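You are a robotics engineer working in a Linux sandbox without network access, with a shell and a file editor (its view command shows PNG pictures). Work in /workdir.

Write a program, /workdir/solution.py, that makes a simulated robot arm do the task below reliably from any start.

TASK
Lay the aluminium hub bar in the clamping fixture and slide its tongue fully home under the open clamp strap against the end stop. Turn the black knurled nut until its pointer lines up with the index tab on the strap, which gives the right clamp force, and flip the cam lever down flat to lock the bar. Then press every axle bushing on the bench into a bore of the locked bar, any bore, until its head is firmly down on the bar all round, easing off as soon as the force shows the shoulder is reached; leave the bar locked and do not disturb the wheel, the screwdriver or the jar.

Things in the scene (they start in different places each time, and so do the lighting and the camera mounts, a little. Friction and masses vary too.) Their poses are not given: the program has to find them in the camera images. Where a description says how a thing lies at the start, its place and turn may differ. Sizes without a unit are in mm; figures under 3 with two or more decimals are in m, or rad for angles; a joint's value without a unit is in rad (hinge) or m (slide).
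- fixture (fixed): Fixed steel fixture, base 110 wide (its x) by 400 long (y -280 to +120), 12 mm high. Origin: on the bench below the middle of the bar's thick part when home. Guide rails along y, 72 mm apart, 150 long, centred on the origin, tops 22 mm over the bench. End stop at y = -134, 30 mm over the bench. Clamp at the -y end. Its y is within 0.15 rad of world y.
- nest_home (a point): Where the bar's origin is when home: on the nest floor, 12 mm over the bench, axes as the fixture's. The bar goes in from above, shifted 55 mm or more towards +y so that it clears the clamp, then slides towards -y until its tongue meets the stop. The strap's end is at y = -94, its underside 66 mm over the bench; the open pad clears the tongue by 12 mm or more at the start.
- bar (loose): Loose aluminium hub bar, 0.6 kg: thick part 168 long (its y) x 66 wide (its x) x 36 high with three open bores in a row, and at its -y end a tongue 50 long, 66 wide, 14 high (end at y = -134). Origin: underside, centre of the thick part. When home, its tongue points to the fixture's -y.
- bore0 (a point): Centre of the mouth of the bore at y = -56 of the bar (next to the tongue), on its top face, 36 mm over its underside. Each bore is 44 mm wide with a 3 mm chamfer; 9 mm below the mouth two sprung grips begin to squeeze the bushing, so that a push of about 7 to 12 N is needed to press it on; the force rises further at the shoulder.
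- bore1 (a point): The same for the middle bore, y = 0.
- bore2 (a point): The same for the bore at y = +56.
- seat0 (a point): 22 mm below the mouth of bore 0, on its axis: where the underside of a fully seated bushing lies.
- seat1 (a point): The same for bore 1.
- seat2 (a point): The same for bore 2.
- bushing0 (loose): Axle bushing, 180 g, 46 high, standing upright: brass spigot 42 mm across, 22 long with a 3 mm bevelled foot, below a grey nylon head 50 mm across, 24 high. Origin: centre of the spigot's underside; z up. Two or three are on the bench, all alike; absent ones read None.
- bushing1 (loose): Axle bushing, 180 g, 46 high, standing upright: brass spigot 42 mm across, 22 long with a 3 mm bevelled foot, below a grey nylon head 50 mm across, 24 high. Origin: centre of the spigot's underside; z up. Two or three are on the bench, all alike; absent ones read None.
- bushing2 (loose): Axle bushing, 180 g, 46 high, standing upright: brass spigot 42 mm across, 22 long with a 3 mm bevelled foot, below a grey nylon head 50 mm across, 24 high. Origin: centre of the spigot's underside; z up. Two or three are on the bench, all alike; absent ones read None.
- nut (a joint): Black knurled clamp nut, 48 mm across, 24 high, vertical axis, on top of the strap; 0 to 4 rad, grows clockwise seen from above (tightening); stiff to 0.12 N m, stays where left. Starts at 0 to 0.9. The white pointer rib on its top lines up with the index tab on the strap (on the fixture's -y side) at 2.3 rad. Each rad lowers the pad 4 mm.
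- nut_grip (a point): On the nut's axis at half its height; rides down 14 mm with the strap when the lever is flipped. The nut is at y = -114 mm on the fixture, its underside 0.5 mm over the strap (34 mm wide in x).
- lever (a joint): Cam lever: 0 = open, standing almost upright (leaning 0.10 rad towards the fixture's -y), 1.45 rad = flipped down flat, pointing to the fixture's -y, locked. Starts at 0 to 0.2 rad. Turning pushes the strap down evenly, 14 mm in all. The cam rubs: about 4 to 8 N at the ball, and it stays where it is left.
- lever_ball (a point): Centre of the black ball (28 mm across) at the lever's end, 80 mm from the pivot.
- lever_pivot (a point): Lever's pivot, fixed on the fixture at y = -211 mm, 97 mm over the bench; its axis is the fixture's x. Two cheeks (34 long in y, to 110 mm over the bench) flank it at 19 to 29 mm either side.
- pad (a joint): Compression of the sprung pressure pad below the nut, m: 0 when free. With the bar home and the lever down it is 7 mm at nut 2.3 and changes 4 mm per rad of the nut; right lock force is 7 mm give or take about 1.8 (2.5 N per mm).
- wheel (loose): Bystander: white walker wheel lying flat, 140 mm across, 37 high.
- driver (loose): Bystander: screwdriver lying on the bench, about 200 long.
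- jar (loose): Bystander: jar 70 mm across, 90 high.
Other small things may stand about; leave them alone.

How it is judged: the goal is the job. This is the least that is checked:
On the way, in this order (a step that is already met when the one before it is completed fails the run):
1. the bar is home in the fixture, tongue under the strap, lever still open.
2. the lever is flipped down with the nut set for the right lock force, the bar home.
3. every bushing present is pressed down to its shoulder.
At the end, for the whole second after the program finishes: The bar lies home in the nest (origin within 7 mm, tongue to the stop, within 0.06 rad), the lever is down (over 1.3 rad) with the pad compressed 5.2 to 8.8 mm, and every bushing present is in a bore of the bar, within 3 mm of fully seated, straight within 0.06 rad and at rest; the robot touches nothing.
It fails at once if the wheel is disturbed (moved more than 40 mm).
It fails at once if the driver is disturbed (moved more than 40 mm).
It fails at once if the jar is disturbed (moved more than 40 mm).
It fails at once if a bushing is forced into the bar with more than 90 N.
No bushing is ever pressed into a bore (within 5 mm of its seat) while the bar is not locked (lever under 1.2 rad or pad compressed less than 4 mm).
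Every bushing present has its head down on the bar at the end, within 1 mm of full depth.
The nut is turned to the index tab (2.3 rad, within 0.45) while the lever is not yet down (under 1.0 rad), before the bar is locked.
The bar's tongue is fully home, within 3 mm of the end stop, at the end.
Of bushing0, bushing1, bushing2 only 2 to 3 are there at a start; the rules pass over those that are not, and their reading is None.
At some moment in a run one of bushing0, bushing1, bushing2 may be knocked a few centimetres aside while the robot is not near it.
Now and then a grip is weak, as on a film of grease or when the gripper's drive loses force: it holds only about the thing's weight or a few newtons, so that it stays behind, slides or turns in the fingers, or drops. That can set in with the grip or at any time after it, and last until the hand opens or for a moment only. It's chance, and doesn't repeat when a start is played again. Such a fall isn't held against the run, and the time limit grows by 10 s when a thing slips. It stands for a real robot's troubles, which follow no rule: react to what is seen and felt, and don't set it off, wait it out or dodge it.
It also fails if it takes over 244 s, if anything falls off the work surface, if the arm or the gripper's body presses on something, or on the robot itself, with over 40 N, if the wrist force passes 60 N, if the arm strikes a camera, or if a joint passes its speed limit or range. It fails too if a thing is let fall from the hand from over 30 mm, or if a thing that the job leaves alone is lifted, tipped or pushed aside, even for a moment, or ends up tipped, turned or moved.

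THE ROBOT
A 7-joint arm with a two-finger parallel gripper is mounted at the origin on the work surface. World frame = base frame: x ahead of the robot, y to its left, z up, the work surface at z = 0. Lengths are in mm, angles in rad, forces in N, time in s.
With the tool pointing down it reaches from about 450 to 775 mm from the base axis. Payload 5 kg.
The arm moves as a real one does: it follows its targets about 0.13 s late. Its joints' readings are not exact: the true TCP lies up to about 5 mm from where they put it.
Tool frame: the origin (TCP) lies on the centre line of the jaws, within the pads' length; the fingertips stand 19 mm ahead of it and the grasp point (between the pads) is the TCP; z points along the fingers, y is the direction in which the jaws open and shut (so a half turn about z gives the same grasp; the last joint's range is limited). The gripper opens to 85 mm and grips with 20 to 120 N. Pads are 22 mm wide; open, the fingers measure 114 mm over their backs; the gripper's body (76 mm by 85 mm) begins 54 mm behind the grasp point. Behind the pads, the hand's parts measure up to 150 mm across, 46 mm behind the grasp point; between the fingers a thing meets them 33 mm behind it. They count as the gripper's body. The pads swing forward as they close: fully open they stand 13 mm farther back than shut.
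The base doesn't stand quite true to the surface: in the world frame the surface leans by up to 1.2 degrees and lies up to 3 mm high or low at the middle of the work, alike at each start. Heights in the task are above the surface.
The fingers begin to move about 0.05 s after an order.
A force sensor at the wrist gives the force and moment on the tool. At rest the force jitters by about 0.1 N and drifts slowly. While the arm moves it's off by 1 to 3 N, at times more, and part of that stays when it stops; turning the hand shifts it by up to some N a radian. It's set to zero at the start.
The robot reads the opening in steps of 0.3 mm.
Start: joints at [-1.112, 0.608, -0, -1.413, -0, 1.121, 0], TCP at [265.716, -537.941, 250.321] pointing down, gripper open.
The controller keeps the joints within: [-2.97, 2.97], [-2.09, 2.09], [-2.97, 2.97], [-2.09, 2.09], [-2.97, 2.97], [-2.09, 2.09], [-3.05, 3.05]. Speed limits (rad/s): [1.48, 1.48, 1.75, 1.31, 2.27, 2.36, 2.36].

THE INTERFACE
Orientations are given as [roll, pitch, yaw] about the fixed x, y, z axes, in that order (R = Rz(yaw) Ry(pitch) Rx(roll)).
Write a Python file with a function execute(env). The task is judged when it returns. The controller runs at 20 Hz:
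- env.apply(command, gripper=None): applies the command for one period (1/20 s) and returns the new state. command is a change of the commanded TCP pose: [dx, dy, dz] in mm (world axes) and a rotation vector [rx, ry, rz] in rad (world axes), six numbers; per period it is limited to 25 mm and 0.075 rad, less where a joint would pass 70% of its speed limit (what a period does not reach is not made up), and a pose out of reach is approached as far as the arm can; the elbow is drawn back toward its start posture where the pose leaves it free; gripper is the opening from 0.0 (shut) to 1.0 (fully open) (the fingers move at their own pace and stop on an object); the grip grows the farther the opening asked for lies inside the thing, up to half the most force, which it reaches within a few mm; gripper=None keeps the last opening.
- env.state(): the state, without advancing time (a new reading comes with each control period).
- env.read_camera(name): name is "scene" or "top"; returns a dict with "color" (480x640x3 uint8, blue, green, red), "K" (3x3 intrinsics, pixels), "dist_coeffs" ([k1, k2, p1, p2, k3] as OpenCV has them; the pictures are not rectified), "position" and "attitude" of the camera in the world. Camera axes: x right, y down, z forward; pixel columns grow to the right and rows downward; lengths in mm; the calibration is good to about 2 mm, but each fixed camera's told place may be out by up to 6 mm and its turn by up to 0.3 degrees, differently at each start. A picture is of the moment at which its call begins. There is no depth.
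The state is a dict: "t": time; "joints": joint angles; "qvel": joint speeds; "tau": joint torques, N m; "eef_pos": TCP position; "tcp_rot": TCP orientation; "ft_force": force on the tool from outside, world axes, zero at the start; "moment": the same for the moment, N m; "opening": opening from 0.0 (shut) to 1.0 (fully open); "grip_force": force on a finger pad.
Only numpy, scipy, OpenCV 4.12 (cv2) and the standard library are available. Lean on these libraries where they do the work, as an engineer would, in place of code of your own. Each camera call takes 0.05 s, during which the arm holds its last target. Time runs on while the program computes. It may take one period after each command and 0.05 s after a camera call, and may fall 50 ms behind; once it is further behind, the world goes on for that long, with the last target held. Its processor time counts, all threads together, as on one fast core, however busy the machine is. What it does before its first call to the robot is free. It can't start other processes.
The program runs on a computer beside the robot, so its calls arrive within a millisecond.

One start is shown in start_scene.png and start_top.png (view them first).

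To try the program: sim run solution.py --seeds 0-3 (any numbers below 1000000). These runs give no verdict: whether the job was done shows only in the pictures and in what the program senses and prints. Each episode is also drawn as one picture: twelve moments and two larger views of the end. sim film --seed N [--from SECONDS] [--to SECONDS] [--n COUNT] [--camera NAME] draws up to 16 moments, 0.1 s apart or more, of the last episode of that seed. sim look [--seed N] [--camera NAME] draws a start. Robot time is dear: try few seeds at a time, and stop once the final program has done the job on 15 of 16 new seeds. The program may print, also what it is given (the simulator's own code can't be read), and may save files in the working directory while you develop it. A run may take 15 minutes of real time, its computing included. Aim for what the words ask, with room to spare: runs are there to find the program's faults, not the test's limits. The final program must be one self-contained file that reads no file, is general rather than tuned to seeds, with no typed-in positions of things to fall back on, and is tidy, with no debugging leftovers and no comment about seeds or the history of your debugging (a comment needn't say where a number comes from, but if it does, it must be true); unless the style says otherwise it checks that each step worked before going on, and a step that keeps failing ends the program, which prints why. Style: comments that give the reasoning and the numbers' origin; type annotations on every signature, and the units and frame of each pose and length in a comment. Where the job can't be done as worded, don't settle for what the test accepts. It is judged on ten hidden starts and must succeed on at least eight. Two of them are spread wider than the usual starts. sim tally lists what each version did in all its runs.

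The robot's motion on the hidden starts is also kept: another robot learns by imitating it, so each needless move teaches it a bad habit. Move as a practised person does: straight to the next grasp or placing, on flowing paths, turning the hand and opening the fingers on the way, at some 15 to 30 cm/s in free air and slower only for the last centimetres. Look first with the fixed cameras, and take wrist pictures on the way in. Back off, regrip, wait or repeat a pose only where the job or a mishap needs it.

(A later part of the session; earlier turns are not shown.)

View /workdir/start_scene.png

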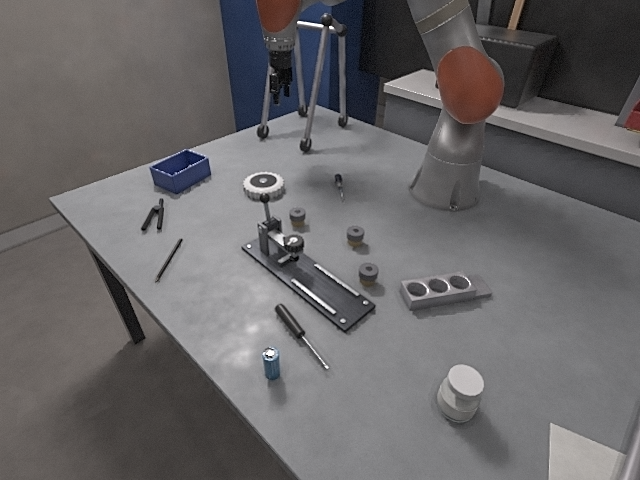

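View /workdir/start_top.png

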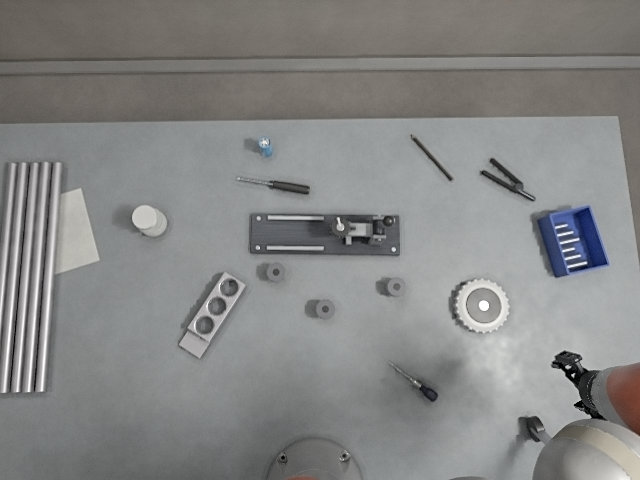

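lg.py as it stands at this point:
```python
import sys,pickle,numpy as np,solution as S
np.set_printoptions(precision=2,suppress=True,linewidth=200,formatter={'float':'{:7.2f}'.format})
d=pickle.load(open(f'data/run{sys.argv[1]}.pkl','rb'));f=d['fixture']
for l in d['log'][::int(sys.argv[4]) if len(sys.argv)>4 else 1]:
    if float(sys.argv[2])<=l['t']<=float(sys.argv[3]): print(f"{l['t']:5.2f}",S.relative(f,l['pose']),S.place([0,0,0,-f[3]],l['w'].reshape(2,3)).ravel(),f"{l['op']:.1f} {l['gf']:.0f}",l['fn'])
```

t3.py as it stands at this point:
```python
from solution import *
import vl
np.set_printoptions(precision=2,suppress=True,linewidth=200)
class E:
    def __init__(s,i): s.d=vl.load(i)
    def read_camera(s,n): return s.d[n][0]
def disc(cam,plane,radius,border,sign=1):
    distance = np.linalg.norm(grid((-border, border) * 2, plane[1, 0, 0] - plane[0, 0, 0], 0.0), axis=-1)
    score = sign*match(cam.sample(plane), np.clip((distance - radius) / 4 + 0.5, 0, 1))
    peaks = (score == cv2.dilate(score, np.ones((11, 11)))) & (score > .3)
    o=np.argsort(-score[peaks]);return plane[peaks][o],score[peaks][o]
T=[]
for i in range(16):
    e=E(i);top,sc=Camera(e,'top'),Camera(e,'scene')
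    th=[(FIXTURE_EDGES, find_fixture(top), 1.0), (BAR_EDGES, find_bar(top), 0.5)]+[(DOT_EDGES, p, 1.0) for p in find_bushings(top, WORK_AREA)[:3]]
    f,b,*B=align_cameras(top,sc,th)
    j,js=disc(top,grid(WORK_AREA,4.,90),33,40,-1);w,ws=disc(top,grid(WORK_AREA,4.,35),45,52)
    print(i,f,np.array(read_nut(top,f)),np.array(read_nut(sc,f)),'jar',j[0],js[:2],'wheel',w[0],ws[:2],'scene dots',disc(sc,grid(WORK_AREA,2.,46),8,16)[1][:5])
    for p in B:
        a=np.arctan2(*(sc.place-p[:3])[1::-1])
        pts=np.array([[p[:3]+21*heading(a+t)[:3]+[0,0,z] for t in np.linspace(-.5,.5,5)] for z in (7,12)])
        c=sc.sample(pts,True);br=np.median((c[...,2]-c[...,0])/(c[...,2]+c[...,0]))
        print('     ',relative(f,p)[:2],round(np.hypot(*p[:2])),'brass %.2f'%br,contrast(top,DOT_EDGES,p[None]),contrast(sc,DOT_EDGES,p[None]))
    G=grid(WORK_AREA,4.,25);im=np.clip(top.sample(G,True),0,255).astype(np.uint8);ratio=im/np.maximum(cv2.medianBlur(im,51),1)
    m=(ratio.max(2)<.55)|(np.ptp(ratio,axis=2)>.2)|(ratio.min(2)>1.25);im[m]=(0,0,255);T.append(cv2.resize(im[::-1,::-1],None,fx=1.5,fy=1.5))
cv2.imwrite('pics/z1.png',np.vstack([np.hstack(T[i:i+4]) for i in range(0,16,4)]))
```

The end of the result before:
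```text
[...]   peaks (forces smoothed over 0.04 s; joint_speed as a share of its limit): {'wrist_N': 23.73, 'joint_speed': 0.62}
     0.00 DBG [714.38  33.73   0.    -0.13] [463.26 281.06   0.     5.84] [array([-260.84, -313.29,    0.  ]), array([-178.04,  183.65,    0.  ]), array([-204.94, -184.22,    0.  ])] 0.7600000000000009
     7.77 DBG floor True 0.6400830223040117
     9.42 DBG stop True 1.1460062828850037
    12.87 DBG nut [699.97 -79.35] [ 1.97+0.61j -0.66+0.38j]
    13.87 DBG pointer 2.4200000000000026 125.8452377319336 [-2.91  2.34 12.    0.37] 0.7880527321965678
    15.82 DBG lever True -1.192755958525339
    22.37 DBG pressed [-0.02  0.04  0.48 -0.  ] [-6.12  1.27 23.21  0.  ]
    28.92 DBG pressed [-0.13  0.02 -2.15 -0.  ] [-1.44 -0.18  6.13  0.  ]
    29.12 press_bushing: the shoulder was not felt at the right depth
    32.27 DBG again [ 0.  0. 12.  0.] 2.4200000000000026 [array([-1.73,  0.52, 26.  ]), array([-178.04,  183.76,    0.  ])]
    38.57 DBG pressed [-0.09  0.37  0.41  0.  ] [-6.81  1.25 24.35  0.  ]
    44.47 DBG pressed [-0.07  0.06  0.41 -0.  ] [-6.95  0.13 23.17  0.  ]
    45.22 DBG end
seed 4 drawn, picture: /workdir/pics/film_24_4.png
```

```bash
cd /workdir; python3 lg.py 0 18.6 23.4 2; python3 lg.py 0 30.7 31.2; echo; python3 lg.py 4 24.4 29 3; sim film --seed 1 --from 21.4 --to 22.8 --n 8 --camera scene
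python3 - <<'E'
import pickle,cv2,numpy as np,solution as S,vl
T=[]
for sd in (0,1,4):
    d=pickle.load(open(f'data/run{sd}.pkl','rb'))
    for t,n,r in d['shots']:
        class E: read_camera=lambda s,_:r
        c=S.Camera(E(),n);c.place,c.turn=d['cams'][n]
        if n=='top' and t>5: print(S.read_nut(c,d['fixture']-14*S.UP))
        if sd==1 and n=='scene' and t>5:
            a,b=c.project(S.place(d['fixture'],[-50,-100,60])).astype(int);T.append(cv2.putText(cv2.resize(r['color'][b-55:b+55,a-55:a+55],None,fx=4,fy=4,interpolation=cv2.INTER_CUBIC),f'{t:.1f}',(5,20),0,.7,(0,0,255)))
cv2.imwrite('pics/z1.png',np.vstack([np.hstack(T[:4]),np.hstack(T[4:8])]))
E
```

View /workdir/pics/z1.png

```text
18.62 [-233.10 -134.15   72.20   -3.14] [  -1.58    1.51   -0.99    0.07    0.06    0.01] 65.9 0 reach/move
18.72 [-234.84 -133.13   57.47   -3.14] [  -0.47    0.31   -2.75    0.03    0.03    0.01] 65.9 0 reach/move
18.82 [-235.44 -132.93   47.55   -3.14] [  -0.45    0.99   -3.04    0.03    0.02    0.01] 65.9 0 reach/settle
18.92 [-235.56 -132.89   43.99    3.14] [   0.52    0.02   -2.05    0.02   -0.01   -0.00] 65.9 0 reach/settle
19.02 [-235.51 -132.88   43.21    3.14] [  -0.17   -0.35    0.08    0.00   -0.00    0.01] 60.3 0 press_bushing/grip
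19.12 [-235.40 -132.88   43.25    3.14] [  -5.89    0.41   35.84    0.04    1.28   -0.01] 48.2 51 press_bushing/grip
19.22 [-235.41 -132.88   43.47    3.14] [  -3.27    0.51   15.69    0.03    0.67   -0.01] 47.9 59 carry/move
19.32 [-235.65 -132.89   45.28    3.14] [  -0.88   -0.25   -3.31    0.00    0.03    0.01] 47.9 62 carry/move
19.42 [-235.72 -132.87   53.48    3.14] [  -0.96    0.10   -3.20    0.01    0.04    0.01] 47.9 62 carry/move
19.52 [-233.66 -132.19   67.17    3.14] [  -1.59   -0.51   -0.45   -0.02    0.09    0.00] 48.2 47 carry/move
19.62 [-226.09 -129.54   80.14    3.14] [  -2.08   -0.37   -1.26   -0.04    0.13    0.01] 48.2 45 carry/move
19.72 [-211.62 -123.85   91.54    3.14] [  -2.37   -0.83   -1.23   -0.04    0.09    0.01] 48.2 45 carry/move
19.82 [-192.48 -115.50  101.48    3.14] [  -1.56   -1.01    0.22   -0.02    0.05    0.01] 48.2 45 carry/move
19.92 [-171.24 -105.42  106.90    3.14] [  -0.79   -0.88   -0.50   -0.01    0.02    0.00] 48.2 45 carry/move
20.02 [-149.41  -94.71  109.26    3.14] [  -0.95    0.28   -2.27    0.01    0.02    0.00] 48.2 45 carry/move
20.12 [-127.37  -84.22  110.79   -3.14] [  -0.08    0.15   -1.58    0.04    0.01   -0.00] 48.2 45 carry/move
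20.22 [-105.70  -74.83  112.12   -3.14] [  -1.23   -0.15   -1.11    0.03    0.01    0.00] 48.2 45 carry/move
20.32 [ -84.73  -67.07  113.34   -3.14] [   0.20    0.86   -1.48    0.04    0.00    0.02] 48.2 45 carry/move
20.42 [ -64.54  -61.32  114.48   -3.14] [   0.04    0.91   -1.51    0.05   -0.01    0.00] 48.2 45 carry/move
20.52 [ -45.11  -57.61  115.55   -3.14] [  -1.25    0.16   -1.04    0.04    0.02    0.01] 48.2 45 carry/move
20.62 [ -26.69  -55.90  116.44   -3.14] [   0.98    0.52   -1.38    0.04   -0.05    0.01] 48.2 45 carry/move
20.72 [ -11.98  -55.59  114.98   -3.14] [   1.00    0.06   -0.63    0.03   -0.09   -0.00] 48.2 45 carry/move
20.82 [  -3.66  -55.83  108.35    3.14] [   0.46   -0.30   -1.05   -0.00   -0.07    0.01] 48.2 45 carry/move
20.92 [  -0.97  -56.00  100.17    3.14] [  -0.65   -0.16   -3.44    0.01   -0.01   -0.00] 48.2 45 press_bushing/carry
21.02 [  -0.34  -56.02   96.07    3.14] [  -0.60    0.36   -1.54    0.02   -0.00    0.00] 48.2 45 press_bushing/carry
21.12 [  -0.12  -55.98   94.08    3.14] [  -0.09    0.42   -0.10    0.00    0.02    0.00] 48.2 45 run/press_bushing
21.22 [  -0.06  -55.99   92.35    3.14] [   0.36    0.18    0.62    0.02    0.02    0.00] 48.2 45 run/press_bushing
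21.32 [  -0.04  -56.00   90.56    3.14] [  -0.67    0.83   -0.23    0.02    0.04   -0.02] 48.2 45 run/press_bushing
21.42 [  -0.04  -56.01   88.76    3.14] [  -0.02    0.73    0.34    0.02    0.00    0.00] 48.2 45 run/press_bushing
21.52 [  -0.04  -56.01   86.97    3.14] [  -0.25    0.39   -0.17   -0.00    0.01   -0.00] 48.2 45 run/press_bushing
21.62 [  -0.04  -56.01   85.16    3.14] [  -0.12    0.37   -0.24    0.00    0.00    0.00] 48.2 45 run/press_bushing
21.72 [  -0.04  -56.01   83.37    3.14] [   0.01    0.30   -0.09    0.01    0.02   -0.00] 48.2 45 run/press_bushing
21.82 [  -0.04  -56.01   81.56    3.14] [   0.38    0.76    0.14    0.02    0.01   -0.00] 48.2 45 run/press_bushing
21.92 [  -0.04  -56.02   79.77    3.14] [  -0.21    0.27    0.72    0.00    0.03    0.01] 48.2 45 run/press_bushing
22.02 [  -0.07  -56.00   77.98    3.14] [  -2.09    0.39    2.08    0.00    0.46    0.00] 48.2 45 run/press_bushing
22.12 [  -0.12  -55.99   76.28    3.14] [  -1.93    0.17    4.80    0.01    0.48   -0.02] 48.2 45 run/press_bushing
22.22 [  -0.02  -55.99   74.60    3.14] [  -1.52    0.36    5.91    0.02    0.35   -0.02] 48.2 45 run/press_bushing
22.32 [  -0.09  -55.99   72.72    3.14] [  -0.98    0.75    3.28    0.01    0.22   -0.02] 48.2 45 run/press_bushing
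22.42 [  -0.13  -56.01   71.08    3.14] [  -0.95    0.55    2.52    0.02    0.17   -0.01] 48.2 45 run/press_bushing
22.52 [  -0.14  -56.01   70.21    3.14] [  -0.87    0.84    2.44    0.02    0.17   -0.01] 48.2 45 run/press_bushing
22.62 [  -0.14  -56.01   69.63    3.14] [  -1.03    0.20    2.57    0.01    0.19   -0.01] 48.2 45 run/press_bushing
22.72 [  -0.11  -56.00   69.23    3.14] [  -2.41    0.06    6.61   -0.02    0.47   -0.01] 48.2 46 run/press_bushing
22.82 [  -0.12  -56.00   68.77    3.14] [  -2.16    0.79    6.37    0.01    0.44   -0.00] 48.5 45 run/press_bushing
22.92 [  -0.14  -56.00   68.28    3.14] [  -2.02    0.48    6.74    0.01    0.37   -0.01] 48.5 45 run/press_bushing
23.02 [  -0.15  -56.00   67.79    3.14] [  -1.81    0.19    6.96   -0.01    0.30    0.01] 48.5 45 run/press_bushing
23.12 [  -0.15  -56.00   67.31    3.14] [  -1.35    0.04    6.75   -0.01    0.23    0.01] 48.5 45 run/press_bushing
23.22 [  -0.16  -56.00   66.82    3.14] [  -1.43    0.36    6.66    0.00    0.20    0.01] 48.5 45 run/press_bushing
23.32 [  -0.24  -56.03   66.66    3.14] [  -0.95    0.42    1.09    0.01    0.18   -0.00] 48.5 45 press_bushing/release
30.72 [ -43.56  -56.10  133.71    3.14] [  -1.17    0.35   -1.66   -0.02    0.00   -0.00] 47.9 62 carry/move
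30.77 [ -34.18  -56.08  134.51    3.14] [  -0.51    0.69   -1.27   -0.02   -0.03    0.00] 47.9 62 carry/move
30.82 [ -25.25  -56.05  134.72    3.14] [   0.92   -0.13   -0.35   -0.01   -0.06   -0.00] 47.9 62 carry/move
30.87 [ -17.37  -56.02  134.13    3.14] [   0.82    0.06   -0.19   -0.03   -0.09    0.00] 47.9 62 carry/move
30.92 [ -11.02  -56.02  132.35    3.14] [   1.43   -0.27   -0.36   -0.01   -0.09   -0.00] 47.9 62 carry/move
30.97 [  -6.30  -56.02  129.15    3.14] [   1.12   -0.01    0.15   -0.02   -0.10    0.00] 47.9 62 carry/move
31.02 [  -3.13  -56.01  124.25    3.14] [   0.99    0.25    0.01   -0.01   -0.09   -0.00] 47.9 62 carry/move
31.07 [  -1.43  -56.00  117.85    3.14] [   0.33   -0.18   -1.05   -0.02   -0.06   -0.00] 47.9 62 carry/move

24.47 [-204.80 -184.05   51.48   -0.00] [   0.64   -0.22   -0.20   -0.02   -0.00   -0.00] 65.9 0 reach/move
24.62 [-205.03 -184.19   43.97   -0.00] [   0.07    0.13    1.25    0.01    0.01   -0.02] 65.9 0 reach/settle
24.77 [-204.95 -184.21   43.11   -0.00] [  -0.79    0.19    3.30    0.02   -0.49    0.02] 52.9 2 press_bushing/grip
24.92 [-204.83 -184.21   43.50    0.00] [  -2.41    0.55   13.72    0.10    0.61    0.01] 47.9 59 carry/move
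25.07 [-205.20 -184.18   48.45   -0.00] [   0.59   -0.68   -4.15   -0.02   -0.01    0.01] 47.9 62 carry/move
25.22 [-203.51 -182.90   66.36   -0.00] [  -0.55   -0.69   -0.18   -0.09    0.06    0.02] 48.5 36 carry/move
25.37 [-192.69 -173.49   80.70   -0.00] [  -1.34   -1.74   -1.13   -0.11    0.10    0.02] 48.5 36 carry/move
25.52 [-170.07 -153.32   90.40   -0.00] [  -0.06   -1.56   -2.18   -0.05    0.02    0.03] 48.5 36 carry/move
25.67 [-143.77 -129.67   99.88   -0.00] [   0.15   -0.66   -2.19   -0.02   -0.00    0.02] 48.5 36 carry/move
25.82 [-117.01 -105.63  109.50    0.00] [   0.62   -0.75   -1.62   -0.01   -0.01    0.02] 48.5 36 carry/move
25.97 [ -90.24  -81.61  119.08    0.00] [   0.72   -0.67   -1.38   -0.00   -0.00    0.02] 48.5 36 carry/move
26.12 [ -63.41  -57.52  128.25    0.00] [  -0.70   -0.12    0.29   -0.01   -0.00    0.02] 48.5 36 carry/move
26.27 [ -37.25  -34.00  132.61    0.00] [   0.05   -0.43   -1.48    0.01   -0.02    0.03] 48.5 36 carry/move
26.42 [ -14.80  -13.58  132.54    0.00] [   1.02    0.46   -0.41    0.06   -0.10    0.03] 48.5 36 carry/move
26.57 [  -2.83   -2.61  123.74    0.00] [   1.04    0.40    0.26    0.07   -0.09    0.02] 48.5 36 carry/move
26.72 [  -0.41   -0.25  105.13    0.00] [   0.56   -0.39   -2.30    0.01   -0.01    0.02] 48.5 36 carry/move
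26.87 [  -0.21   -0.05   96.19   -0.00] [  -0.17    0.07   -1.97   -0.01   -0.00    0.03] 48.5 36 press_bushing/carry
27.02 [  -0.07   -0.02   93.22   -0.00] [   0.06   -0.33    0.10    0.00    0.01    0.00] 48.5 36 run/press_bushing
27.17 [  -0.05   -0.02   90.55   -0.00] [   0.26    0.17    0.46   -0.01   -0.01   -0.01] 48.5 36 run/press_bushing
27.32 [  -0.05   -0.02   87.85   -0.00] [   0.24   -0.19    0.66    0.04    0.01   -0.00] 48.5 36 run/press_bushing
27.47 [  -0.05    0.02   85.16   -0.00] [   0.08   -0.10    0.06    0.09    0.03   -0.00] 48.5 36 run/press_bushing
27.62 [  -0.06    0.04   82.46    0.00] [  -0.16   -0.24    0.14    0.09    0.02   -0.01] 48.5 36 run/press_bushing
27.77 [  -0.06    0.03   79.75   -0.00] [  -0.16   -0.19    0.25    0.09    0.02   -0.00] 48.5 36 run/press_bushing
27.92 [  -0.16    0.05   77.08    0.00] [  -2.10    0.13    3.11    0.09    0.50   -0.01] 48.5 36 run/press_bushing
28.07 [  -0.01    0.04   74.58   -0.00] [  -1.40   -0.21    6.07   -0.01    0.32   -0.01] 48.5 37 run/press_bushing
28.22 [  -0.07    0.03   71.79   -0.00] [  -0.52   -0.05    2.66    0.04    0.15   -0.02] 48.5 36 run/press_bushing
28.37 [  -0.11    0.03   69.66   -0.00] [  -0.24   -0.41    2.74    0.08    0.13   -0.01] 48.5 36 run/press_bushing
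28.52 [  -0.09    0.07   68.84    0.00] [  -1.84   -0.36    6.20    0.05    0.39   -0.01] 48.5 36 run/press_bushing
28.67 [  -0.10    0.03   68.09    0.00] [  -1.93   -0.77    6.53   -0.00    0.34   -0.01] 48.5 36 run/press_bushing
28.82 [  -0.12    0.03   67.35    0.00] [  -1.05   -0.29    5.87   -0.01    0.25   -0.01] 48.8 36 run/press_bushing
28.97 [  -0.14    0.01   66.64   -0.00] [  -1.14   -0.34    5.83    0.02    0.16    0.00] 48.8 36 press_bushing/back_off
picture: /workdir/pics/part_0_1.png
(2.3400000000000025, 158.10340881347656)
(2.3000000000000025, 152.2703094482422)
(2.3400000000000025, 126.80406188964844)
```

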